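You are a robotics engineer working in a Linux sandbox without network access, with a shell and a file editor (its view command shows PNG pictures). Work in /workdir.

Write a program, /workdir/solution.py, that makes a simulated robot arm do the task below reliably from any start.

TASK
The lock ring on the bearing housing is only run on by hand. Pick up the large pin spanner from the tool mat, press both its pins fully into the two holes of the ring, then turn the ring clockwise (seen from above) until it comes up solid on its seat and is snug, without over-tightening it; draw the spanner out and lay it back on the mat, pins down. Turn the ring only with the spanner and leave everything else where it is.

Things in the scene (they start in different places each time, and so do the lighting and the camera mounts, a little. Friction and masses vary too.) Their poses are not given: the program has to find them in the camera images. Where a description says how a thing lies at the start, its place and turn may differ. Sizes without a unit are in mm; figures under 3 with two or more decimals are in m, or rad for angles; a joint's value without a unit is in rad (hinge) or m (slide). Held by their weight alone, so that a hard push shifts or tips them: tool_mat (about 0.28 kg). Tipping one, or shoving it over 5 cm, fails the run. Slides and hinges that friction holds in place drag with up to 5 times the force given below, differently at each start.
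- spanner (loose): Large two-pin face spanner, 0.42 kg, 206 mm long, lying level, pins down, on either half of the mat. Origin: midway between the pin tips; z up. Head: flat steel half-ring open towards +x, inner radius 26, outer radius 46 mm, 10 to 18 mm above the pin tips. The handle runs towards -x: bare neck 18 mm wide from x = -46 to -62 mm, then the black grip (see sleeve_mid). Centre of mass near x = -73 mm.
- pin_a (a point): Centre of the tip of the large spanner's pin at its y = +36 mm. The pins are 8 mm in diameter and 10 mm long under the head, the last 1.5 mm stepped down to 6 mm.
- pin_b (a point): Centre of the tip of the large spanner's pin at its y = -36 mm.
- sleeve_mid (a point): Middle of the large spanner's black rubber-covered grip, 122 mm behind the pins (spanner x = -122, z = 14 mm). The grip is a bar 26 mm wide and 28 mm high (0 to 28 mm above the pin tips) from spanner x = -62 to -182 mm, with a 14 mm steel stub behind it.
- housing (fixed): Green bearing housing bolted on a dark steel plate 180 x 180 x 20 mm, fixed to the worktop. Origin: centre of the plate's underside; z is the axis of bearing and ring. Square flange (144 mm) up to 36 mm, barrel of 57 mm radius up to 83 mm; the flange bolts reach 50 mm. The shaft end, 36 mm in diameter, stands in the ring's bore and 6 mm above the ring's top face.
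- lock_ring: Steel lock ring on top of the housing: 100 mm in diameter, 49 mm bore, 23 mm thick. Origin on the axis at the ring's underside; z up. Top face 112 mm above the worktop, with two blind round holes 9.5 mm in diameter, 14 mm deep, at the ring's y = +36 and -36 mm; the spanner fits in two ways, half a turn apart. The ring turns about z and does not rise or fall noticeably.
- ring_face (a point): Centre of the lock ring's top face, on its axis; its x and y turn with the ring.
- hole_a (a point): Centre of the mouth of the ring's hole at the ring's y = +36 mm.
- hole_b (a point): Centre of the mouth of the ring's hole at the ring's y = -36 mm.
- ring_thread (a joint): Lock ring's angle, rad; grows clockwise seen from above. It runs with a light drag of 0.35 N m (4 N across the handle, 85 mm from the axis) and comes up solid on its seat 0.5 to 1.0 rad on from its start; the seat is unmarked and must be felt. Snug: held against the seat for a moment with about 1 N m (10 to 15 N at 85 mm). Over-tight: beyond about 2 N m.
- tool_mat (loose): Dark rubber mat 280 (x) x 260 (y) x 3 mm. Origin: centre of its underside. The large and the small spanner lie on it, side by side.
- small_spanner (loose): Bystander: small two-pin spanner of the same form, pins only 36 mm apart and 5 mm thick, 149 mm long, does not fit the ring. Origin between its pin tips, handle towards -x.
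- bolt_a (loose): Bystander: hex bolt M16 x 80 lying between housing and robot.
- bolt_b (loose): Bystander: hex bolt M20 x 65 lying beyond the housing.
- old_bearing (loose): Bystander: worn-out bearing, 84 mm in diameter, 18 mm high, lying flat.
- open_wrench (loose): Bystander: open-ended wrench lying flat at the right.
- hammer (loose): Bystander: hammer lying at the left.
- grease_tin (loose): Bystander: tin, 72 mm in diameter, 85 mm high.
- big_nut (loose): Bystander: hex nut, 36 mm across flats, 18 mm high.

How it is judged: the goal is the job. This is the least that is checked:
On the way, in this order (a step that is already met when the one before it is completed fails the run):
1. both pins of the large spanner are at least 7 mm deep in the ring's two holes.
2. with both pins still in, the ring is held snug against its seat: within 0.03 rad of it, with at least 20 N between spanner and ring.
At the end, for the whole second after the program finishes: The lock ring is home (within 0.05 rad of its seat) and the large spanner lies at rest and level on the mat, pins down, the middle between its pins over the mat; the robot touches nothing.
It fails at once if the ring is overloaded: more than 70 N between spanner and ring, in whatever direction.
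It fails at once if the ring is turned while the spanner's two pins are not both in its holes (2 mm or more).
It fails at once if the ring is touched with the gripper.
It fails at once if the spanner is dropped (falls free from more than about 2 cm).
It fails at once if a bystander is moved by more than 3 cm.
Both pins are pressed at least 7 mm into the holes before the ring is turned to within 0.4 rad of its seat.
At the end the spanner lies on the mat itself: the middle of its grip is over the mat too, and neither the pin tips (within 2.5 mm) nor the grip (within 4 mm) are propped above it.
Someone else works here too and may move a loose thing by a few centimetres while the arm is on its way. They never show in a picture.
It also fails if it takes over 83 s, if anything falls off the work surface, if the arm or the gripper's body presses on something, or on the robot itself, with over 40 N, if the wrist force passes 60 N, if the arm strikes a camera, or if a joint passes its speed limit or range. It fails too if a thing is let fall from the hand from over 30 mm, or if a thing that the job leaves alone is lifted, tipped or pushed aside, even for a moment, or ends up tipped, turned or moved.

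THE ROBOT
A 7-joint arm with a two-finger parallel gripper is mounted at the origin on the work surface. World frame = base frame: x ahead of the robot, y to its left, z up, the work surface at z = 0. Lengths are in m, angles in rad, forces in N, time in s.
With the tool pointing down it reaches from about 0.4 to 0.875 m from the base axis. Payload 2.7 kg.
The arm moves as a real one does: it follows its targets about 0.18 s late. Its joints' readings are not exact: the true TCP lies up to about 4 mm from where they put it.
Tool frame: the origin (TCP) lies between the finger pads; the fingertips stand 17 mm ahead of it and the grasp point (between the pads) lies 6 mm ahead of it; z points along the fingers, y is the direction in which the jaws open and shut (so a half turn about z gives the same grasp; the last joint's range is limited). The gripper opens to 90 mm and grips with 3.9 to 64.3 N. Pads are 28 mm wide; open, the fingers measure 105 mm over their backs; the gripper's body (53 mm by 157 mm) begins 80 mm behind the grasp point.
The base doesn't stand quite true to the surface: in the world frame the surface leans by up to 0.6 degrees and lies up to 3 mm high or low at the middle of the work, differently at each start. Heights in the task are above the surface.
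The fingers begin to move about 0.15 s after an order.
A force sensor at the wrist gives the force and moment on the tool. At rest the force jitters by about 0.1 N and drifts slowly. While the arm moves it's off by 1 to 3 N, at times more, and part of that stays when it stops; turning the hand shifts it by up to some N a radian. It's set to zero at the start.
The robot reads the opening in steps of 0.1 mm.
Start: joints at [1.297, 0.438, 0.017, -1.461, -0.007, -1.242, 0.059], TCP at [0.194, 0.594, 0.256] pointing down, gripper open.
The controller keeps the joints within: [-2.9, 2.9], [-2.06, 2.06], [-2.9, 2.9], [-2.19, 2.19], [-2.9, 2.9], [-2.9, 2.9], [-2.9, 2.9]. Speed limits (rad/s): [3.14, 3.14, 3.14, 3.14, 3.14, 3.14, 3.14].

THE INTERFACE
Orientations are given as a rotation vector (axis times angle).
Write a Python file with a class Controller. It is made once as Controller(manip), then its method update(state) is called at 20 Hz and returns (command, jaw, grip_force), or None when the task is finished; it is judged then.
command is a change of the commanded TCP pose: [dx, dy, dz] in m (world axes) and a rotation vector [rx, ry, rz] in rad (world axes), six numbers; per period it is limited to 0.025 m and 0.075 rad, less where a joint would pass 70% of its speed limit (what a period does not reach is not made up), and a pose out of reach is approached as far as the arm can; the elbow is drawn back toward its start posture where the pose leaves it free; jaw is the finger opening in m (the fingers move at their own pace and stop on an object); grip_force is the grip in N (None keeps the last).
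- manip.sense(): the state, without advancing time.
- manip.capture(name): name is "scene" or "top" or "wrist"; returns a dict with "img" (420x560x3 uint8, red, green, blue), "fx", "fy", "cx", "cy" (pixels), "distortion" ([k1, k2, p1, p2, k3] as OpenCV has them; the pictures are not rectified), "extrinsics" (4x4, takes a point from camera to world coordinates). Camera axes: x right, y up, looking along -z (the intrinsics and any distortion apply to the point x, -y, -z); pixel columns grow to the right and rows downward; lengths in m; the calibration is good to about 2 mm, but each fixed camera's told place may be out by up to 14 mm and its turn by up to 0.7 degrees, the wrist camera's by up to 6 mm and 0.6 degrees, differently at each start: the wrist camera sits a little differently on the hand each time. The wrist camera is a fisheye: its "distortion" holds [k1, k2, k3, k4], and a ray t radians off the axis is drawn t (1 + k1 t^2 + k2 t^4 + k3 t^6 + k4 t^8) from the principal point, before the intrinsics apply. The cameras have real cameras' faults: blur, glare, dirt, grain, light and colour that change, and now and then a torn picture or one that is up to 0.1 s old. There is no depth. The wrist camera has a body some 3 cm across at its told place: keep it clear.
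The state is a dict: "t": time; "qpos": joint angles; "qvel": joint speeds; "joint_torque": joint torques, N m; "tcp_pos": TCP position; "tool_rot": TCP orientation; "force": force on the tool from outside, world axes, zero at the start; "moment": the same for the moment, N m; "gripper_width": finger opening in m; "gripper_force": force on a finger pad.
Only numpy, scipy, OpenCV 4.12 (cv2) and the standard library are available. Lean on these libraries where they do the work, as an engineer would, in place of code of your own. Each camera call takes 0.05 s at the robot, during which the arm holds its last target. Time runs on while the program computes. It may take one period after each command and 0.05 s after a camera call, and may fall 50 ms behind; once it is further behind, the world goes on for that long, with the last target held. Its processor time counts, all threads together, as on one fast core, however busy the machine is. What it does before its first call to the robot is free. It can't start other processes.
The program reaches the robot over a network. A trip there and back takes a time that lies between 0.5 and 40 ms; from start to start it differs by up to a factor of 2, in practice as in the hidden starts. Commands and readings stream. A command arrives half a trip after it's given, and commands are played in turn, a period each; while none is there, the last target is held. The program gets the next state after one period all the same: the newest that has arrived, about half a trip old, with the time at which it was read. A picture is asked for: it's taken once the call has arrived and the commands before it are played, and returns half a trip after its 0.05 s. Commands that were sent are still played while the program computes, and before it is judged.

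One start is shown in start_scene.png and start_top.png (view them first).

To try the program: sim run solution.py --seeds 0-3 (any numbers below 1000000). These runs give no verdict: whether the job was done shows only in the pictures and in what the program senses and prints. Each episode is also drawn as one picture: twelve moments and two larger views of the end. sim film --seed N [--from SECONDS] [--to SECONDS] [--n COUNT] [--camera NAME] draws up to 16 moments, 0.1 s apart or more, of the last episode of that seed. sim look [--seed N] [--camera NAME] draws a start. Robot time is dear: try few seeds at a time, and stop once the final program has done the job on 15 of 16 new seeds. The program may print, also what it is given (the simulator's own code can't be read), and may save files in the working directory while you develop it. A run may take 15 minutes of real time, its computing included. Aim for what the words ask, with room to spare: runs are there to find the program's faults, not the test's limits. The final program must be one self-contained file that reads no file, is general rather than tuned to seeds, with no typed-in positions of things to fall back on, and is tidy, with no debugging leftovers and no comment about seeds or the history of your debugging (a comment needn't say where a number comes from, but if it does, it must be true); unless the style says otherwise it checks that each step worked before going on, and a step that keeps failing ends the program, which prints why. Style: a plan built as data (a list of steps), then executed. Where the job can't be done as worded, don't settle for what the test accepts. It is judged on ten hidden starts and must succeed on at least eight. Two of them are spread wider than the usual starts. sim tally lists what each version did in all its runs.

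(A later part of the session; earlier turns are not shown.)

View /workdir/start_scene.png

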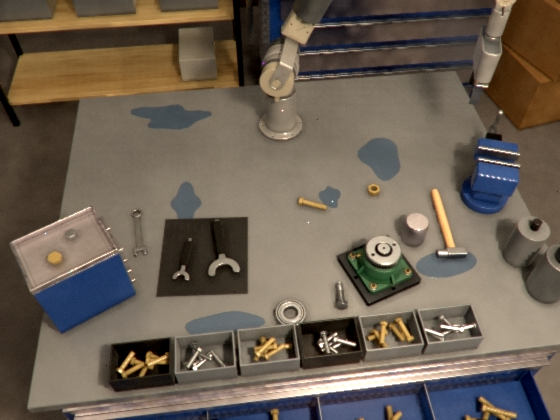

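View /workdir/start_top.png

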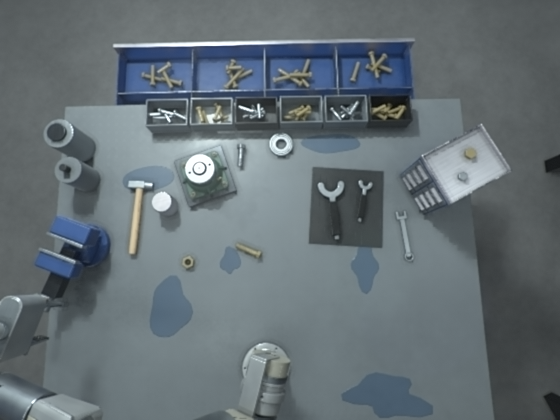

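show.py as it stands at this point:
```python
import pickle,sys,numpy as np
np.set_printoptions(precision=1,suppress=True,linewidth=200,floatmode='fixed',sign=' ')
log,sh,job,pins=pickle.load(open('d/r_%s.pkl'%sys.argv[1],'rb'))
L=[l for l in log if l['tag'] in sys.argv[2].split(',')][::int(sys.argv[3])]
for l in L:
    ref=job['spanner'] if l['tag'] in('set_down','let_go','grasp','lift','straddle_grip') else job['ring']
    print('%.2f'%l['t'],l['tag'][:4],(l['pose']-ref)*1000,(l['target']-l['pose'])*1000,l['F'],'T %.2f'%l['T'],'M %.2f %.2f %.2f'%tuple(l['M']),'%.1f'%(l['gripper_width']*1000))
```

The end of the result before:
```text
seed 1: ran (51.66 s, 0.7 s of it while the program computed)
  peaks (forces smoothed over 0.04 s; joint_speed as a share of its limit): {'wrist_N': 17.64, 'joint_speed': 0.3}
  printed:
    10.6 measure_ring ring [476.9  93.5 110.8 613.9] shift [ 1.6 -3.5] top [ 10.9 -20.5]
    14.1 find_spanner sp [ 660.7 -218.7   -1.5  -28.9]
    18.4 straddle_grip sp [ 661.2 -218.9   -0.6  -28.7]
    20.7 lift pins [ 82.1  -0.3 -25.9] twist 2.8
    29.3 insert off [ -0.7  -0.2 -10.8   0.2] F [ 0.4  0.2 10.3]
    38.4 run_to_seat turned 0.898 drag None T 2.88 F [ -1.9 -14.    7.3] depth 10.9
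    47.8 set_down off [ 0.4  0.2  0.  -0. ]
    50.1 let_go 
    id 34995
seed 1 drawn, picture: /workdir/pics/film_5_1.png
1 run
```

```bash
cd /workdir; python3 show.py 34995 insert 3; python3 show.py 34995 run_to_seat,withdraw 2;  python3 show.py 34995 set_down,let_go 4
```

View /workdir/pics/film_5_1.png

```text
23.33 inse [  1.1   0.5  40.7   0.8] [-1.1 -0.5 -1.7 -0.8] [ 0.1  0.7 -4.1] T -0.03 M 0.05 -0.11 -0.00 25.6
23.48 inse [  0.5   2.6  40.7   5.5] [-0.5 -2.6 -5.8 -5.5] [ 0.4  0.2 -4.4] T -0.01 M 0.04 -0.12 0.00 25.6
23.63 inse [  1.2   0.4  41.0   3.5] [ -1.2  -0.4 -13.8  -3.5] [ 0.1  0.2 -4.4] T -0.01 M 0.01 -0.09 -0.00 25.6
23.78 inse [  1.6   0.4  36.8   1.7] [ -1.6  -0.4 -18.7  -1.7] [ 0.5  0.0 -3.7] T 0.00 M 0.02 -0.10 0.00 25.6
23.93 inse [  0.7   0.3  27.0   0.8] [ -0.7  -0.3 -16.7  -0.8] [ 0.5  0.1 -4.3] T -0.00 M 0.01 -0.11 0.00 25.6
24.08 inse [  0.3   0.3  17.3   0.4] [ -0.3  -0.3 -11.0  -0.4] [ 0.3  0.2 -4.5] T -0.01 M 0.01 -0.12 0.00 25.6
24.23 inse [  0.1   0.3  10.3   0.2] [-0.1 -0.3 -4.3 -0.2] [ 0.4  0.3 -4.4] T -0.01 M 0.01 -0.13 0.00 25.6
24.38 inse [ 0.1  0.3  7.4  0.1] [-0.1 -0.3 -1.4 -0.1] [ 0.5  0.2 -4.4] T -0.00 M 0.01 -0.13 0.01 25.6
24.53 inse [-0.3  0.2  6.9  0.1] [ 0.3 -0.3 -1.0 -0.1] [ 0.5  0.3 -4.3] T -0.01 M 0.01 -0.12 0.00 25.6
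24.68 inse [-0.9  0.1  6.4  0.0] [ 1.2 -0.1 -0.7 -0.0] [ 0.6  0.2 -4.2] T -0.00 M 0.00 -0.12 0.00 25.6
24.83 inse [-1.6 -0.2  5.8 -0.0] [ 2.1  0.1 -0.2 -0.0] [ 0.5  0.3 -4.3] T -0.01 M 0.01 -0.12 0.00 25.6
24.98 inse [-2.1 -0.4  5.3 -0.1] [ 3.1  0.4  0.6  0.1] [ 0.3  0.2 -4.6] T -0.00 M 0.01 -0.10 0.00 25.6
25.13 inse [-0.2  0.1  6.1 -0.0] [ 1.4 -0.0 -0.2  0.0] [ 0.8  0.2 -4.1] T -0.00 M 0.00 -0.13 0.01 25.6
25.28 inse [ 1.1  0.4  6.7  0.0] [-0.0 -0.4 -0.9 -0.0] [ 0.7  0.1 -4.2] T 0.00 M 0.00 -0.12 0.01 25.6
25.43 inse [ 1.4  0.4  6.8  0.0] [-0.7 -0.5 -1.2 -0.0] [ 0.6  0.2 -4.1] T -0.00 M 0.01 -0.12 0.01 25.6
25.58 inse [ 1.1  0.3  6.7 -0.0] [-0.7 -0.5 -1.3  0.0] [ 0.6  0.3 -4.3] T -0.01 M 0.00 -0.12 0.01 25.6
25.73 inse [ 0.6  0.2  6.5 -0.1] [-0.4 -0.4 -1.3  0.1] [ 0.6  0.0 -4.3] T -0.00 M 0.01 -0.12 0.00 25.6
25.88 inse [ 0.2  0.0  6.4 -0.1] [-0.0 -0.3 -1.2  0.1] [ 0.5  0.2 -4.3] T -0.01 M 0.01 -0.10 -0.00 25.6
26.03 inse [ 0.2  0.1  6.2 -0.0] [-0.1 -0.3 -1.1  0.1] [ 0.6  0.1 -4.1] T 0.00 M 0.00 -0.12 0.01 25.6
26.18 inse [ 0.1  0.0  6.1 -0.0] [-0.1 -0.3 -1.0  0.1] [ 0.6  0.1 -4.4] T -0.01 M 0.01 -0.12 -0.00 25.6
26.33 inse [ 0.4  0.1  6.3  0.0] [-0.3 -0.4 -1.2  0.0] [ 0.7  0.1 -4.3] T -0.01 M 0.01 -0.12 -0.00 25.6
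26.48 inse [ 0.2  0.1  6.2 -0.0] [-0.2 -0.4 -2.3  0.1] [-0.0  0.0 -0.0] T 0.01 M 0.00 0.01 0.01 25.6
26.63 inse [ 0.5  0.1  5.8  0.0] [-0.7 -0.5 -3.1 -0.0] [-0.2  0.1  0.0] T 0.01 M 0.00 0.01 0.01 25.6
26.78 inse [ 0.8  0.2  4.9  0.0] [-1.1 -0.6 -3.4 -0.0] [-0.2  0.1  0.1] T 0.00 M 0.01 0.00 0.00 25.6
26.93 inse [ 1.2  0.3  4.1  0.0] [-1.8 -0.8 -3.7 -0.0] [-0.2  0.0  0.2] T 0.00 M 0.01 0.01 0.00 25.6
27.08 inse [ 1.6  0.4  3.3  0.1] [-2.7 -1.0 -4.1 -0.1] [-0.2 -0.1  0.1] T 0.00 M 0.00 0.00 -0.00 25.6
27.23 inse [ 2.2  0.6  2.6  0.1] [-3.9 -1.3 -4.6 -0.1] [ 0.2 -0.3  0.4] T 0.01 M -0.02 -0.04 -0.00 25.6
27.38 inse [ 0.3  0.1  0.7  0.0] [-2.3 -0.9 -3.8 -0.1] [-0.1  0.2  0.1] T -0.01 M 0.01 0.02 -0.00 25.6
27.53 inse [-1.1 -0.3 -0.9 -0.0] [-0.7 -0.5 -3.4  0.0] [-0.2  0.1  0.1] T -0.00 M -0.00 0.01 -0.00 25.6
27.68 inse [-1.4 -0.4 -2.1  0.0] [-0.0 -0.3 -3.0 -0.1] [-0.7  0.1  2.7] T 0.02 M 0.10 -0.00 0.02 25.6
27.83 inse [-0.7 -0.2 -3.1 -0.1] [-0.4 -0.4 -2.6  0.1] [ 1.0 -0.4  0.2] T 0.03 M -0.09 -0.23 0.01 25.6
27.98 inse [-0.7 -0.1 -4.2  0.2] [-0.2 -0.4 -2.6 -0.2] [ 1.7 -0.8  0.4] T 0.04 M -0.19 -0.41 0.01 25.6
28.13 inse [-0.7 -0.1 -5.1  0.1] [-0.1 -0.3 -2.8 -0.2] [ 2.0 -0.9  0.6] T 0.06 M -0.20 -0.43 0.02 25.6
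28.28 inse [-0.7 -0.1 -6.0  0.0] [-0.2 -0.3 -2.9 -0.0] [ 1.3 -0.8  0.4] T 0.05 M -0.15 -0.31 0.02 25.6
28.43 inse [-0.6 -0.1 -7.0 -0.3] [-0.2 -0.3 -3.1  0.2] [ 0.0 -0.4  0.0] T 0.02 M -0.05 -0.07 0.00 25.6
28.58 inse [-0.6 -0.1 -8.2 -0.2] [-0.2 -0.3 -3.0  0.1] [ 0.6 -0.6  0.2] T 0.04 M -0.10 -0.17 0.02 25.6
28.73 inse [-0.7 -0.1 -9.3 -0.1] [-0.2 -0.4 -3.0  0.1] [ 0.4 -0.3  0.2] T 0.02 M -0.09 -0.15 0.01 25.6
28.88 inse [ -0.7  -0.1 -10.4  -0.1] [-0.2 -0.3 -2.9  0.0] [ 0.1 -0.4  2.1] T 0.03 M 0.01 -0.14 0.01 25.6
29.03 inse [ -0.7  -0.2 -10.8   0.1] [-0.2 -0.3 -1.5 -0.1] [-1.5  1.2 11.1] T -0.02 M 0.45 0.27 0.03 25.6
29.18 inse [ -0.7  -0.2 -10.9   0.2] [-0.2 -0.3 -0.3 -0.2] [-1.2  1.3 12.3] T -0.04 M 0.46 0.23 0.02 25.6
29.33 run_ [ -0.7  -0.2 -10.8   0.2] [-0.2 -0.3  0.8 -6.3] [  0.4   0.2  10.3] T 0.01 M 0.25 -0.14 0.02 25.6
29.43 run_ [ -0.7  -0.2 -10.8   0.2] [ -0.2  -0.3   1.3 -18.2] [ 1.5 -0.2  9.3] T -0.01 M 0.15 -0.35 -0.02 25.6
29.53 run_ [ -0.7  -0.2 -10.7  -0.9] [ -0.1  -0.3   1.7 -29.1] [ 2.1 -1.6  8.2] T 0.11 M -0.12 -0.48 0.04 25.6
29.63 run_ [ -0.5  -0.2 -10.7  -9.8] [ -0.2  -0.2   2.0 -32.3] [ 4.5 -2.8  7.8] T 0.30 M -0.31 -0.97 0.18 25.6
29.73 run_ [ -0.1   0.1 -10.5 -21.2] [ -0.3  -0.3   1.9 -32.8] [ 5.4 -2.8  3.3] T 0.26 M -0.50 -1.19 0.14 25.6
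29.83 run_ [ -0.1   0.1 -10.3 -32.4] [ -0.1  -0.1   1.8 -33.7] [ 5.4 -3.5  0.9] T 0.36 M -0.66 -1.24 0.22 25.6
29.93 run_ [ -0.1   0.1 -10.2 -44.4] [  0.2   0.0   1.6 -33.7] [ 5.5 -3.8 -0.9] T 0.38 M -0.72 -1.21 0.23 25.6
30.03 run_ [ -0.1   0.2 -10.0 -56.5] [  0.5   0.2   1.2 -33.6] [ 5.3 -3.8 -1.8] T 0.38 M -0.75 -1.13 0.23 25.6
30.13 run_ [ -0.0   0.2  -9.8 -68.6] [  0.7   0.3   0.8 -33.5] [ 4.9 -3.6 -2.4] T 0.37 M -0.76 -1.02 0.22 25.6
30.23 run_ [ -0.0   0.2  -9.7 -80.7] [  0.9   0.4   0.5 -33.3] [ 4.3 -3.4 -2.3] T 0.37 M -0.73 -0.90 0.23 25.6
30.33 run_ [ -0.0   0.2  -9.6 -92.8] [  1.1   0.5   0.1 -33.2] [ 3.8 -3.4 -2.3] T 0.38 M -0.71 -0.77 0.23 25.6
30.43 run_ [  -0.0    0.2   -9.5 -104.9] [  1.2   0.6  -0.2 -33.1] [ 3.7 -3.5 -2.3] T 0.39 M -0.69 -0.68 0.24 25.6
30.53 run_ [  -0.0    0.2   -9.1 -117.8] [  1.3   0.6  -0.8 -32.2] [ 2.7 -3.4 -2.2] T 0.38 M -0.71 -0.53 0.23 25.6
30.63 run_ [  -0.0    0.2   -9.1 -130.4] [  1.3   0.6  -0.9 -31.6] [ 1.3 -3.4 -1.1] T 0.39 M -0.71 -0.25 0.24 25.6
30.73 run_ [  -0.0    0.2   -9.3 -142.9] [  1.3   0.6  -0.8 -31.2] [-0.4 -2.8  0.1] T 0.37 M -0.69 0.03 0.26 25.6
30.83 run_ [  -0.0    0.2   -9.4 -155.2] [  1.3   0.6  -0.7 -30.9] [-1.8 -3.2  1.0] T 0.39 M -0.68 0.27 0.25 25.6
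30.93 run_ [  -0.0    0.2   -9.4 -167.4] [  1.3   0.6  -0.6 -30.6] [-2.6 -3.3  1.2] T 0.39 M -0.69 0.50 0.25 25.6
31.03 run_ [  -0.0    0.3   -9.5 -179.5] [  1.1   0.5  -0.6 -30.5] [-3.9 -3.3  1.4] T 0.38 M -0.69 0.72 0.24 25.6
31.13 run_ [   0.0    0.3   -9.5 -191.6] [  0.9   0.4  -0.6 -30.4] [-4.4 -3.4  1.5] T 0.38 M -0.70 0.84 0.23 25.6
31.23 run_ [   0.0    0.3   -9.5 -203.5] [  0.7   0.3  -0.6 -30.5] [-4.3 -3.2  1.7] T 0.38 M -0.72 0.78 0.24 25.6
31.33 run_ [   0.0    0.3   -9.5 -215.5] [  0.5   0.2  -0.6 -30.5] [-4.0 -3.4  1.4] T 0.37 M -0.74 0.72 0.23 25.6
31.43 run_ [   0.0    0.3   -9.5 -227.5] [  0.3   0.1  -0.6 -30.6] [-4.0 -3.6  2.0] T 0.38 M -0.76 0.72 0.23 25.6
31.53 run_ [   0.0    0.3   -9.5 -239.5] [  0.1   0.1  -0.6 -30.6] [-3.8 -3.6  1.4] T 0.37 M -0.79 0.72 0.22 25.6
31.63 run_ [   0.0    0.3   -9.5 -251.4] [ -0.0  -0.0  -0.6 -30.7] [-3.6 -3.7  1.5] T 0.38 M -0.81 0.68 0.22 25.6
31.73 run_ [   0.0    0.3   -9.5 -263.3] [ -0.2  -0.1  -0.6 -30.7] [-3.9 -3.8  1.8] T 0.38 M -0.84 0.64 0.21 25.6
31.83 run_ [   0.0    0.3   -9.5 -275.3] [ -0.3  -0.2  -0.6 -30.8] [-3.4 -3.9  1.6] T 0.37 M -0.88 0.60 0.20 25.6
31.93 run_ [   0.0    0.3   -9.5 -287.2] [ -0.5  -0.2  -0.6 -30.8] [-3.1 -4.1  1.3] T 0.37 M -0.92 0.54 0.20 25.6
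32.03 run_ [   0.0    0.3   -9.5 -299.2] [ -0.5  -0.2  -0.6 -30.8] [-2.8 -4.4  1.2] T 0.37 M -0.97 0.47 0.19 25.6
32.13 run_ [   0.0    0.4   -9.5 -311.1] [ -0.6  -0.3  -0.6 -30.9] [-2.4 -4.6  1.0] T 0.39 M -1.00 0.39 0.19 25.6
32.23 run_ [   0.0    0.4   -9.4 -323.1] [ -0.6  -0.3  -0.6 -30.9] [-2.1 -4.8  0.9] T 0.38 M -1.06 0.30 0.18 25.6
32.33 run_ [   0.0    0.4   -9.4 -335.1] [ -0.6  -0.3  -0.7 -31.0] [-1.4 -4.8  0.5] T 0.38 M -1.09 0.21 0.17 25.6
32.43 run_ [   0.0    0.4   -9.4 -347.0] [ -0.6  -0.3  -0.7 -31.0] [-1.0 -4.6 -0.0] T 0.37 M -1.13 0.12 0.17 25.6
32.53 run_ [   0.0    0.4   -9.3 -359.0] [ -0.6  -0.3  -0.8 -31.0] [-0.6 -5.1 -0.5] T 0.38 M -1.16 0.03 0.16 25.6
32.63 run_ [   0.0    0.4   -9.2 -371.1] [ -0.6  -0.3  -0.9 -31.0] [-0.3 -5.2 -0.9] T 0.38 M -1.16 -0.00 0.16 25.6
32.73 run_ [   0.1    0.4   -9.2 -383.1] [ -0.6  -0.3  -1.1 -31.0] [-0.3 -5.4 -0.9] T 0.39 M -1.15 -0.02 0.16 25.6
32.83 run_ [   0.1    0.4   -9.1 -395.1] [ -0.6  -0.3  -1.2 -30.9] [-0.1 -5.2 -1.3] T 0.38 M -1.16 -0.03 0.16 25.6
32.93 run_ [   0.1    0.5   -9.1 -407.1] [ -0.7  -0.4  -1.4 -31.0] [ 0.0 -5.2 -1.2] T 0.38 M -1.15 -0.04 0.16 25.6
33.03 run_ [   0.1    0.5   -9.1 -419.1] [ -0.7  -0.4  -1.6 -30.9] [-0.1 -5.2 -1.6] T 0.37 M -1.15 -0.04 0.15 25.6
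33.13 run_ [   0.1    0.5   -9.0 -431.1] [ -0.7  -0.4  -1.8 -30.9] [-0.0 -5.4 -1.9] T 0.38 M -1.15 -0.04 0.15 25.6
33.23 run_ [   0.1    0.5   -9.0 -443.1] [ -0.7  -0.4  -2.0 -30.9] [ 0.1 -5.4 -1.6] T 0.39 M -1.14 -0.06 0.16 25.6
33.33 run_ [   0.1    0.5   -9.0 -455.1] [ -0.7  -0.4  -2.2 -30.9] [ 0.4 -5.4 -1.8] T 0.39 M -1.14 -0.09 0.16 25.6
33.43 run_ [   0.1    0.5   -8.9 -467.1] [ -0.7  -0.4  -2.4 -30.9] [ 0.4 -5.1 -2.1] T 0.37 M -1.14 -0.12 0.15 25.6
33.53 run_ [   0.1    0.5   -8.9 -479.1] [ -0.7  -0.4  -2.7 -30.9] [ 0.2 -5.0 -2.4] T 0.37 M -1.13 -0.16 0.16 25.6
33.63 run_ [   0.1    0.5   -8.8 -491.1] [ -0.7  -0.4  -3.0 -31.0] [ 0.9 -5.4 -2.0] T 0.39 M -1.12 -0.20 0.16 25.6
33.73 run_ [   0.1    0.5   -8.8 -503.1] [ -0.7  -0.4  -3.2 -31.0] [ 0.9 -5.2 -2.3] T 0.38 M -1.12 -0.24 0.16 25.6
33.83 run_ [   0.1    0.5   -8.7 -515.0] [ -0.7  -0.4  -3.5 -31.0] [ 1.5 -5.2 -2.4] T 0.38 M -1.12 -0.30 0.16 25.6
33.93 run_ [   0.1    0.5   -8.9 -526.9] [ -0.7  -0.4  -3.5 -31.1] [ 0.8 -5.2 -0.5] T 0.39 M -1.11 -0.29 0.16 25.6
34.03 run_ [   0.1    0.5   -9.1 -538.8] [ -0.7  -0.4  -3.3 -31.2] [ 0.8 -5.3  0.4] T 0.38 M -1.10 -0.29 0.16 25.6
34.13 run_ [   0.1    0.5   -9.2 -550.8] [ -0.7  -0.4  -3.2 -31.3] [ 0.7 -5.1  1.0] T 0.38 M -1.10 -0.30 0.16 25.6
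34.23 run_ [   0.1    0.5   -9.2 -562.7] [ -0.7  -0.4  -3.2 -31.3] [ 0.6 -5.2  1.3] T 0.39 M -1.11 -0.32 0.17 25.6
34.33 run_ [   0.1    0.5   -9.2 -574.7] [ -0.7  -0.4  -3.2 -31.4] [ 0.7 -5.2  1.2] T 0.39 M -1.11 -0.35 0.17 25.6
34.43 run_ [   0.1    0.5   -9.2 -586.6] [ -0.7  -0.4  -3.2 -31.4] [ 1.0 -5.1  1.0] T 0.39 M -1.12 -0.37 0.18 25.6
34.53 run_ [   0.1    0.5   -9.2 -598.6] [ -0.7  -0.4  -3.2 -31.4] [ 1.4 -4.8  1.0] T 0.37 M -1.11 -0.42 0.17 25.6
34.63 run_ [   0.1    0.5   -9.2 -610.6] [ -0.7  -0.4  -3.2 -31.4] [ 1.3 -4.9  1.4] T 0.39 M -1.11 -0.46 0.18 25.6
34.73 run_ [   0.1    0.5   -9.2 -622.5] [ -0.7  -0.4  -3.2 -31.5] [ 1.6 -5.0  0.6] T 0.39 M -1.11 -0.50 0.18 25.6
34.83 run_ [   0.1    0.5   -9.1 -634.5] [ -0.7  -0.4  -3.2 -31.6] [ 1.9 -5.0  0.5] T 0.39 M -1.11 -0.55 0.18 25.6
34.93 run_ [   0.1    0.5   -9.1 -646.4] [ -0.7  -0.4  -3.3 -31.7] [ 2.3 -5.0  0.6] T 0.39 M -1.09 -0.61 0.17 25.6
35.03 run_ [   0.2    0.5   -9.1 -658.3] [ -0.7  -0.4  -3.3 -31.7] [ 2.4 -5.0  0.3] T 0.39 M -1.07 -0.67 0.18 25.6
35.13 run_ [   0.1    0.5   -9.1 -670.3] [ -0.6  -0.4  -3.3 -31.8] [ 2.7 -4.7  0.3] T 0.39 M -1.06 -0.71 0.19 25.6
35.23 run_ [   0.2    0.5   -9.1 -682.2] [ -0.5  -0.4  -3.3 -31.8] [ 2.6 -4.6  0.2] T 0.38 M -1.03 -0.75 0.19 25.6
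35.33 run_ [   0.2    0.5   -9.1 -694.2] [ -0.4  -0.4  -3.3 -31.9] [ 3.0 -4.6  0.1] T 0.40 M -1.02 -0.77 0.20 25.6
35.43 run_ [   0.2    0.5   -9.1 -706.1] [ -0.4  -0.4  -3.3 -31.9] [ 3.0 -4.3  0.4] T 0.38 M -1.00 -0.78 0.19 25.6
35.53 run_ [   0.2    0.5   -9.1 -718.0] [ -0.2  -0.5  -3.3 -32.0] [ 3.2 -4.6  0.2] T 0.39 M -0.98 -0.79 0.20 25.6
35.63 run_ [   0.2    0.5   -9.1 -730.0] [ -0.1  -0.5  -3.3 -32.0] [ 3.3 -4.5  0.1] T 0.39 M -0.97 -0.79 0.20 25.6
35.73 run_ [   0.2    0.5   -9.1 -741.9] [ -0.0  -0.5  -3.3 -32.1] [ 3.0 -4.3  0.4] T 0.38 M -0.96 -0.78 0.20 25.6
35.83 run_ [   0.2    0.5   -9.1 -753.8] [  0.0  -0.5  -3.3 -32.2] [ 2.8 -3.9  0.4] T 0.37 M -0.94 -0.79 0.21 25.6
35.93 run_ [   0.2    0.5   -9.1 -765.8] [  0.1  -0.5  -3.3 -32.3] [ 3.0 -4.1  0.6] T 0.38 M -0.92 -0.80 0.21 25.6
36.03 run_ [   0.2    0.5   -9.1 -777.7] [  0.2  -0.5  -3.3 -32.4] [ 2.9 -4.0  0.5] T 0.39 M -0.91 -0.81 0.22 25.6
36.13 run_ [   0.2    0.5   -9.2 -789.9] [  0.2  -0.5  -3.2 -32.1] [ 1.7 -4.2  1.6] T 0.38 M -0.94 -0.57 0.21 25.6
36.23 run_ [   0.2    0.5   -9.7 -802.3] [  0.2  -0.5  -2.6 -31.7] [ 1.1 -4.3  2.4] T 0.39 M -0.90 -0.47 0.20 25.6
36.33 run_ [   0.2    0.4  -10.4 -814.5] [  0.3  -0.5  -2.0 -31.5] [ 0.9 -4.4  2.3] T 0.39 M -0.89 -0.43 0.21 25.6
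36.43 run_ [   0.2    0.5  -10.7 -826.5] [  0.3  -0.5  -1.5 -31.5] [-0.1 -4.4  6.1] T 0.39 M -0.99 -0.17 0.20 25.6
36.53 run_ [   0.1    0.4  -10.8 -838.6] [  0.3  -0.5  -1.1 -31.4] [-1.0 -4.1  8.0] T 0.38 M -1.03 0.01 0.21 25.6
36.63 run_ [   0.2    0.5  -10.8 -850.7] [  0.3  -0.5  -0.6 -31.4] [-1.7 -4.2  8.9] T 0.39 M -1.05 0.12 0.21 25.6
36.73 run_ [   0.2    0.5  -10.8 -862.7] [  0.3  -0.5  -0.1 -31.3] [-1.6 -4.1  8.1] T 0.39 M -1.03 0.12 0.21 25.6
36.83 run_ [   0.1    0.1  -10.7 -871.7] [  0.3  -0.2   0.1 -34.3] [-1.3 -6.0  5.9] T 1.08 M -1.28 -0.01 0.83 25.6
36.93 run_ [  -0.0   -0.3  -10.7 -879.5] [  0.4   0.3  -0.0 -26.6] [-0.8 -7.4  4.1] T 1.84 M -1.51 -0.14 1.53 25.6
37.03 run_ [  -0.1   -0.7  -10.6 -886.3] [  0.5   0.7  -0.1 -19.7] [-0.4 -9.0  3.3] T 2.57 M -1.70 -0.20 2.19 25.6
37.13 run_ [  -0.2   -1.0  -10.6 -890.2] [  0.6   0.9  -0.1 -15.8] [-0.2 -8.7  2.8] T 2.84 M -1.63 -0.22 2.47 25.6
37.23 run_ [  -0.2   -1.1  -10.6 -891.8] [  0.6   1.1  -0.1 -14.2] [-0.3 -8.4  2.8] T 2.91 M -1.54 -0.22 2.56 25.6
37.33 run_ [  -0.2   -1.1  -10.6 -892.6] [  0.7   1.1  -0.1 -13.4] [-0.2 -8.2  2.5] T 2.95 M -1.49 -0.23 2.60 25.6
37.43 run_ [  -0.2   -1.2  -10.6 -893.1] [  0.7   1.2  -0.1 -12.9] [-0.2 -8.2  2.6] T 2.97 M -1.47 -0.23 2.63 25.6
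37.53 run_ [  -0.3   -1.2  -10.6 -893.5] [  0.7   1.2  -0.1 -12.5] [-0.1 -8.1  2.5] T 2.99 M -1.44 -0.22 2.65 25.6
37.63 run_ [  -0.3   -1.2  -10.6 -893.9] [  0.7   1.2  -0.1 -12.2] [-0.1 -8.0  2.4] T 3.01 M -1.42 -0.22 2.67 25.6
37.73 run_ [  -0.3   -1.3  -10.6 -894.2] [  0.7   1.2  -0.1 -11.8] [-0.1 -7.9  2.4] T 3.02 M -1.40 -0.23 2.69 25.6
37.83 run_ [  -0.3   -1.3  -10.6 -894.6] [  0.7   1.3  -0.1 -11.5] [-0.1 -8.0  2.4] T 3.04 M -1.39 -0.23 2.70 25.6
37.93 run_ [  -0.3   -1.3  -10.6 -894.9] [  0.7   1.3  -0.0 -11.2] [ 0.1 -9.2  2.5] T 3.16 M -1.66 -0.29 2.77 25.6
38.03 run_ [  -0.3   -1.3  -10.7 -895.3] [  0.7   1.3   0.0 -10.7] [ -0.8 -10.1   3.1] T 3.24 M -1.82 -0.11 2.82 25.6
38.13 run_ [  -0.3   -1.3  -10.8 -895.7] [  0.7   1.3   0.1 -10.3] [ -1.5 -10.7   3.9] T 3.32 M -1.98 0.06 2.87 25.6
38.23 run_ [  -0.3   -1.3  -10.8 -896.1] [ 0.7  1.3  0.2 -9.9] [ -2.3 -11.4   5.4] T 3.40 M -2.14 0.27 2.91 25.6
38.33 run_ [  -0.3   -1.3  -10.9 -896.5] [ 0.8  1.3  0.2 -9.5] [ -3.3 -12.2   7.3] T 3.49 M -2.30 0.50 2.97 25.6
38.43 with [  -0.3   -2.1  -10.9 -903.2] [ 0.2  1.0  0.2  7.1] [ -1.3 -10.3   5.1] T 2.22 M -1.97 0.05 1.79 25.7
38.53 with [  -0.3   -2.2  -11.0 -903.4] [-0.3  0.0  0.3 17.3] [ -2.6 -11.0   7.1] T 2.32 M -2.15 0.39 1.85 25.7
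38.63 with [  -0.2   -2.0  -11.0 -901.7] [-1.1 -0.9  0.4 25.7] [ -5.7 -10.1  10.5] T 2.10 M -2.03 1.13 1.67 25.7
38.73 with [  -0.1   -1.6  -11.2 -896.0] [-2.3 -2.0  0.5 29.9] [-9.8 -9.1 15.2] T 1.65 M -2.01 2.09 1.26 25.6
38.83 with [   0.0   -1.3  -11.2 -889.5] [-3.4 -2.8  0.5 33.5] [-7.3 -5.7 15.3] T 0.95 M -1.57 1.49 0.71 25.6
38.93 with [   0.1   -1.0  -10.9 -881.8] [-3.9 -3.1  0.3 30.7] [-3.3 -1.0 10.3] T 0.14 M -0.63 0.39 0.10 25.6
39.03 with [   0.3   -0.9  -10.7 -873.0] [-4.4 -3.2  0.0 20.9] [-2.6  0.3  9.2] T -0.07 M -0.30 0.16 -0.06 25.6
39.13 with [   0.2   -1.0  -10.5 -862.6] [-4.4 -2.9 -0.1  9.7] [-0.5  1.4  7.3] T -0.02 M 0.04 -0.20 0.04 25.6
39.23 with [  -0.7   -1.6  -10.3 -857.0] [-3.4 -2.2 -0.3  3.0] [ 2.4  3.0  4.3] T -0.17 M 0.38 -0.80 -0.04 25.6
39.33 with [  -0.6   -1.7   -9.9 -855.5] [-3.0 -1.9 -0.8 -2.0] [ 4.8  4.0  0.9] T -0.24 M 0.68 -1.23 -0.07 25.6
39.43 with [  -0.6   -1.7   -9.7 -855.6] [-2.4 -1.6 -1.0 -5.2] [ 4.7  3.8  0.4] T -0.22 M 0.69 -1.14 -0.06 25.6
39.53 with [  -0.6   -1.7   -9.7 -856.5] [-1.9 -1.3 -0.9 -7.0] [ 4.2  3.6  0.7] T -0.15 M 0.68 -1.06 0.00 25.6
39.63 with [  -0.6   -1.7   -9.8 -858.8] [-1.3 -1.1 -0.9 -6.1] [ 4.4  3.4  0.9] T -0.07 M 0.65 -1.07 0.07 25.6
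39.73 with [  -0.7   -1.8   -9.8 -860.9] [-0.8 -0.8 -0.9 -3.8] [ 4.5  3.2  0.9] T 0.04 M 0.62 -1.15 0.18 25.6
39.83 with [  -0.7   -1.9   -9.8 -862.6] [-0.3 -0.6 -0.9 -0.5] [ 4.8  2.8  0.8] T 0.13 M 0.58 -1.24 0.25 25.6
39.93 with [  -0.7   -1.9   -9.9 -863.4] [ 0.1 -0.6  0.7  1.1] [ 4.9  2.4  1.0] T 0.18 M 0.50 -1.26 0.29 25.6
40.03 with [  -0.7   -1.9   -9.9 -863.6] [ 0.4 -0.6  2.2  2.1] [ 4.6  2.1  1.4] T 0.18 M 0.41 -1.17 0.27 25.6
40.13 with [  -0.7   -1.9   -9.9 -863.7] [ 0.7 -0.6  3.8  3.0] [ 4.0  2.0  1.7] T 0.17 M 0.38 -1.08 0.26 25.6
40.23 with [  -0.6   -1.9   -9.5 -862.5] [ 0.8 -0.5  4.8  1.9] [ 3.6  2.9 -0.9] T 0.10 M 0.60 -0.91 0.23 25.6
40.33 with [  -0.6   -1.9   -8.3 -861.6] [ 1.0 -0.5  5.1  1.0] [ 3.1  2.5 -0.9] T 0.07 M 0.58 -0.79 0.18 25.6
40.43 with [  -0.5   -1.9   -6.3 -861.2] [ 1.1 -0.3  4.7  0.6] [ 2.3  2.4 -0.7] T 0.05 M 0.55 -0.62 0.15 25.6
40.53 with [  -0.5   -2.0   -4.3 -861.1] [ 1.0 -0.2  4.1  0.5] [ 1.4  2.2 -0.6] T 0.04 M 0.48 -0.45 0.13 25.6
40.63 with [  -0.4   -2.1   -2.4 -861.2] [ 1.0 -0.1  3.7  0.6] [ 0.8  1.5 -0.3] T 0.04 M 0.37 -0.29 0.10 25.6
40.73 with [  -0.9   -2.6   -0.7 -861.8] [ 1.5  0.4  3.6  1.2] [-0.7 -0.4 -0.0] T 0.01 M -0.03 0.03 -0.00 25.6
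40.83 with [  -0.6   -2.7    0.9 -861.9] [ 1.2  0.5  3.5  1.3] [-0.6  0.1  0.1] T -0.00 M -0.02 -0.01 -0.00 25.6
40.93 with [  -0.0   -2.4    2.6 -861.6] [ 0.6  0.2  3.2  0.9] [-0.6 -0.2  0.2] T 0.01 M -0.01 -0.01 0.00 25.6
41.03 with [   0.3   -2.2    4.3 -861.2] [ 0.2 -0.0  3.0  0.6] [-0.3 -0.0  0.2] T 0.01 M -0.02 -0.00 0.01 25.6
41.13 with [   0.5   -2.0    5.9 -861.0] [ 0.1 -0.1  2.9  0.4] [-0.4 -0.1  0.3] T 0.00 M -0.02 -0.01 -0.00 25.6
43.28 set_ [ -8.4  13.7 156.0 -14.7] [  8.4 -13.7  -6.1  14.7] [-0.3 -0.8  0.2] T 0.05 M -0.09 -0.04 0.02 25.6
43.48 set_ [ -0.5   1.0 153.8  -3.6] [  0.5  -1.0 -20.3   3.6] [-0.2 -0.4  0.7] T 0.03 M -0.07 -0.03 0.01 25.6
43.68 set_ [   2.9    0.4  144.2    1.5] [ -2.9  -0.4 -44.1  -1.5] [ 0.2 -0.8  1.8] T 0.04 M -0.03 -0.08 0.00 25.6
43.88 set_ [   1.5    0.7  112.8    1.8] [ -1.5  -0.7 -52.3  -1.8] [-0.7 -0.4  0.6] T 0.01 M -0.01 0.02 -0.01 25.6
44.08 set_ [  1.0   0.8  74.1   1.7] [ -1.0  -0.8 -47.0  -1.7] [-0.6 -0.7  0.4] T 0.03 M -0.01 -0.00 -0.00 25.6
44.28 set_ [  0.6   0.9  38.1   1.5] [ -0.6  -0.9 -27.3  -1.5] [-1.3  0.2 -0.4] T -0.01 M -0.00 -0.02 -0.01 25.6
44.48 set_ [-0.0  0.7 15.8  0.6] [ 0.0 -0.7 -5.8 -0.6] [-0.6 -0.3 -0.6] T 0.01 M -0.01 -0.02 -0.00 25.6
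44.68 set_ [  0.4   0.3  11.6   0.2] [-0.4 -0.3 -1.6 -0.2] [-0.5 -0.3 -0.1] T 0.01 M -0.01 -0.00 -0.01 25.6
44.88 set_ [  0.3   0.3  10.9   0.1] [-0.3 -0.3 -0.9 -0.1] [-0.5 -0.3  0.1] T 0.01 M -0.01 -0.00 -0.00 25.6
45.08 set_ [  0.0   0.4  10.3   0.0] [-0.0 -0.4 -0.3 -0.0] [-0.7 -0.1  0.1] T -0.00 M -0.01 -0.00 -0.01 25.6
45.28 set_ [-0.2  0.5  9.9  0.0] [ 0.2 -0.5  0.1 -0.0] [-0.5 -0.1  0.3] T -0.00 M -0.01 0.00 -0.01 25.6
45.48 set_ [-0.3  0.5  9.4 -0.0] [ 0.3 -0.5  0.6  0.0] [-0.4 -0.2  0.2] T 0.00 M -0.01 -0.00 -0.01 25.6
45.68 set_ [-0.5  0.5  9.0 -0.0] [ 0.5 -0.5  1.0  0.0] [-0.5 -0.3  0.2] T 0.01 M -0.01 -0.01 -0.00 25.6
45.88 set_ [-0.5  0.6  9.1 -0.0] [ 0.5 -0.6  0.9  0.0] [-0.6 -0.4 -0.0] T 0.01 M -0.01 -0.00 -0.00 25.6
46.08 set_ [ 0.1  0.4 10.6 -0.0] [-0.1 -0.4 -1.0  0.0] [-0.1  0.1 -0.0] T -0.01 M -0.00 0.00 -0.00 25.6
46.28 set_ [ 0.1  0.4 10.9 -0.0] [-0.1 -0.4 -2.9  0.0] [ 0.1 -0.0 -0.2] T -0.00 M 0.00 -0.01 -0.00 25.6
46.48 set_ [ 0.6  0.3 10.4 -0.0] [-0.6 -0.3 -4.0  0.0] [-0.1  0.1  0.1] T -0.01 M 0.00 0.01 -0.01 25.6
46.68 set_ [ 0.9  0.1 10.0 -0.0] [-0.9 -0.1 -5.2  0.0] [-0.2 -0.1 -0.0] T 0.00 M 0.00 0.00 -0.00 25.6
46.88 set_ [ 1.4  0.0  9.6 -0.0] [-1.4 -0.0 -6.4  0.0] [ 0.0 -0.1 -0.0] T 0.00 M 0.00 0.00 -0.00 25.6
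47.08 set_ [ 1.0  0.1  7.0 -0.0] [-1.0 -0.1 -5.4  0.0] [ 0.0  0.2  0.2] T -0.01 M 0.00 0.00 0.00 25.6
47.28 set_ [ 0.4  0.3  3.6 -0.0] [-0.4 -0.3 -3.6  0.0] [-0.1  0.2  0.1] T -0.01 M 0.01 0.00 -0.00 25.6
47.48 set_ [ 0.2  0.3  1.6 -0.0] [-0.2 -0.3 -3.2  0.0] [ 0.0 -0.1  0.0] T 0.00 M 0.00 -0.00 -0.00 25.6
47.68 set_ [ 0.3  0.3  0.1  0.0] [-0.3 -0.3 -3.3 -0.0] [-0.4  0.2  2.4] T -0.01 M -0.02 -0.01 -0.01 25.6
47.88 let_ [ 0.4  0.2 -0.0  0.0] [-0.4 -0.2  0.1 -0.0] [-2.7  1.8 11.3] T -0.15 M 0.26 0.82 -0.08 25.6
48.08 let_ [ 0.5  0.3 -0.3 -0.3] [-0.5 -0.3  0.3  0.3] [ 0.3 -0.0  4.0] T 0.01 M 0.00 0.11 0.01 33.9
48.28 let_ [ 0.6  0.1 -0.2  0.1] [-0.6 -0.1  0.3 -0.1] [ 0.2 -0.0  4.3] T 0.01 M 0.00 0.12 0.00 54.4
48.48 let_ [ 0.5  0.2 -0.4  0.1] [-0.5 -0.2  0.4 -0.1] [ 0.1 -0.0  4.6] T 0.01 M -0.00 0.12 0.01 55.9
48.68 let_ [-0.0  0.4 -0.8  0.1] [ 0.0 -0.4  1.4 -0.1] [ 0.2 -0.0  4.4] T 0.00 M -0.00 0.11 -0.00 56.0
48.88 let_ [-0.3  0.5 -0.6  0.1] [ 0.3 -0.5 14.0 -0.1] [ 0.2  0.0  4.2] T 0.01 M 0.00 0.11 0.01 56.0
49.08 let_ [-2.2  1.0  8.0 -0.5] [ 2.2 -1.0 27.9  0.5] [ 0.2 -0.4  4.2] T 0.02 M 0.00 0.10 0.00 56.0
49.28 let_ [-2.3  0.8 28.6 -1.1] [ 2.3 -0.8 26.3  1.1] [ 0.1 -0.0  4.2] T -0.00 M 0.00 0.11 -0.00 56.0
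49.48 let_ [-0.0  0.1 51.0 -0.1] [ 0.0 -0.1  9.0  0.1] [ 0.2 -0.0  4.2] T -0.00 M 0.00 0.12 -0.00 56.0
49.68 let_ [  0.3   0.1  60.4   0.2] [-0.3 -0.1 -0.4 -0.2] [ 0.1 -0.2  4.4] T 0.01 M 0.01 0.12 0.00 56.0
49.88 let_ [-0.1  0.4 60.7  0.2] [ 0.1 -0.4 -0.7 -0.2] [ 0.1 -0.2  4.4] T 0.01 M 0.00 0.11 0.00 56.0
50.08 let_ [-0.0  0.5 60.7  0.3] [ 0.0 -0.5 -0.7 -0.3] [ 0.2 -0.1  4.3] T 0.01 M -0.00 0.11 0.00 56.0
```

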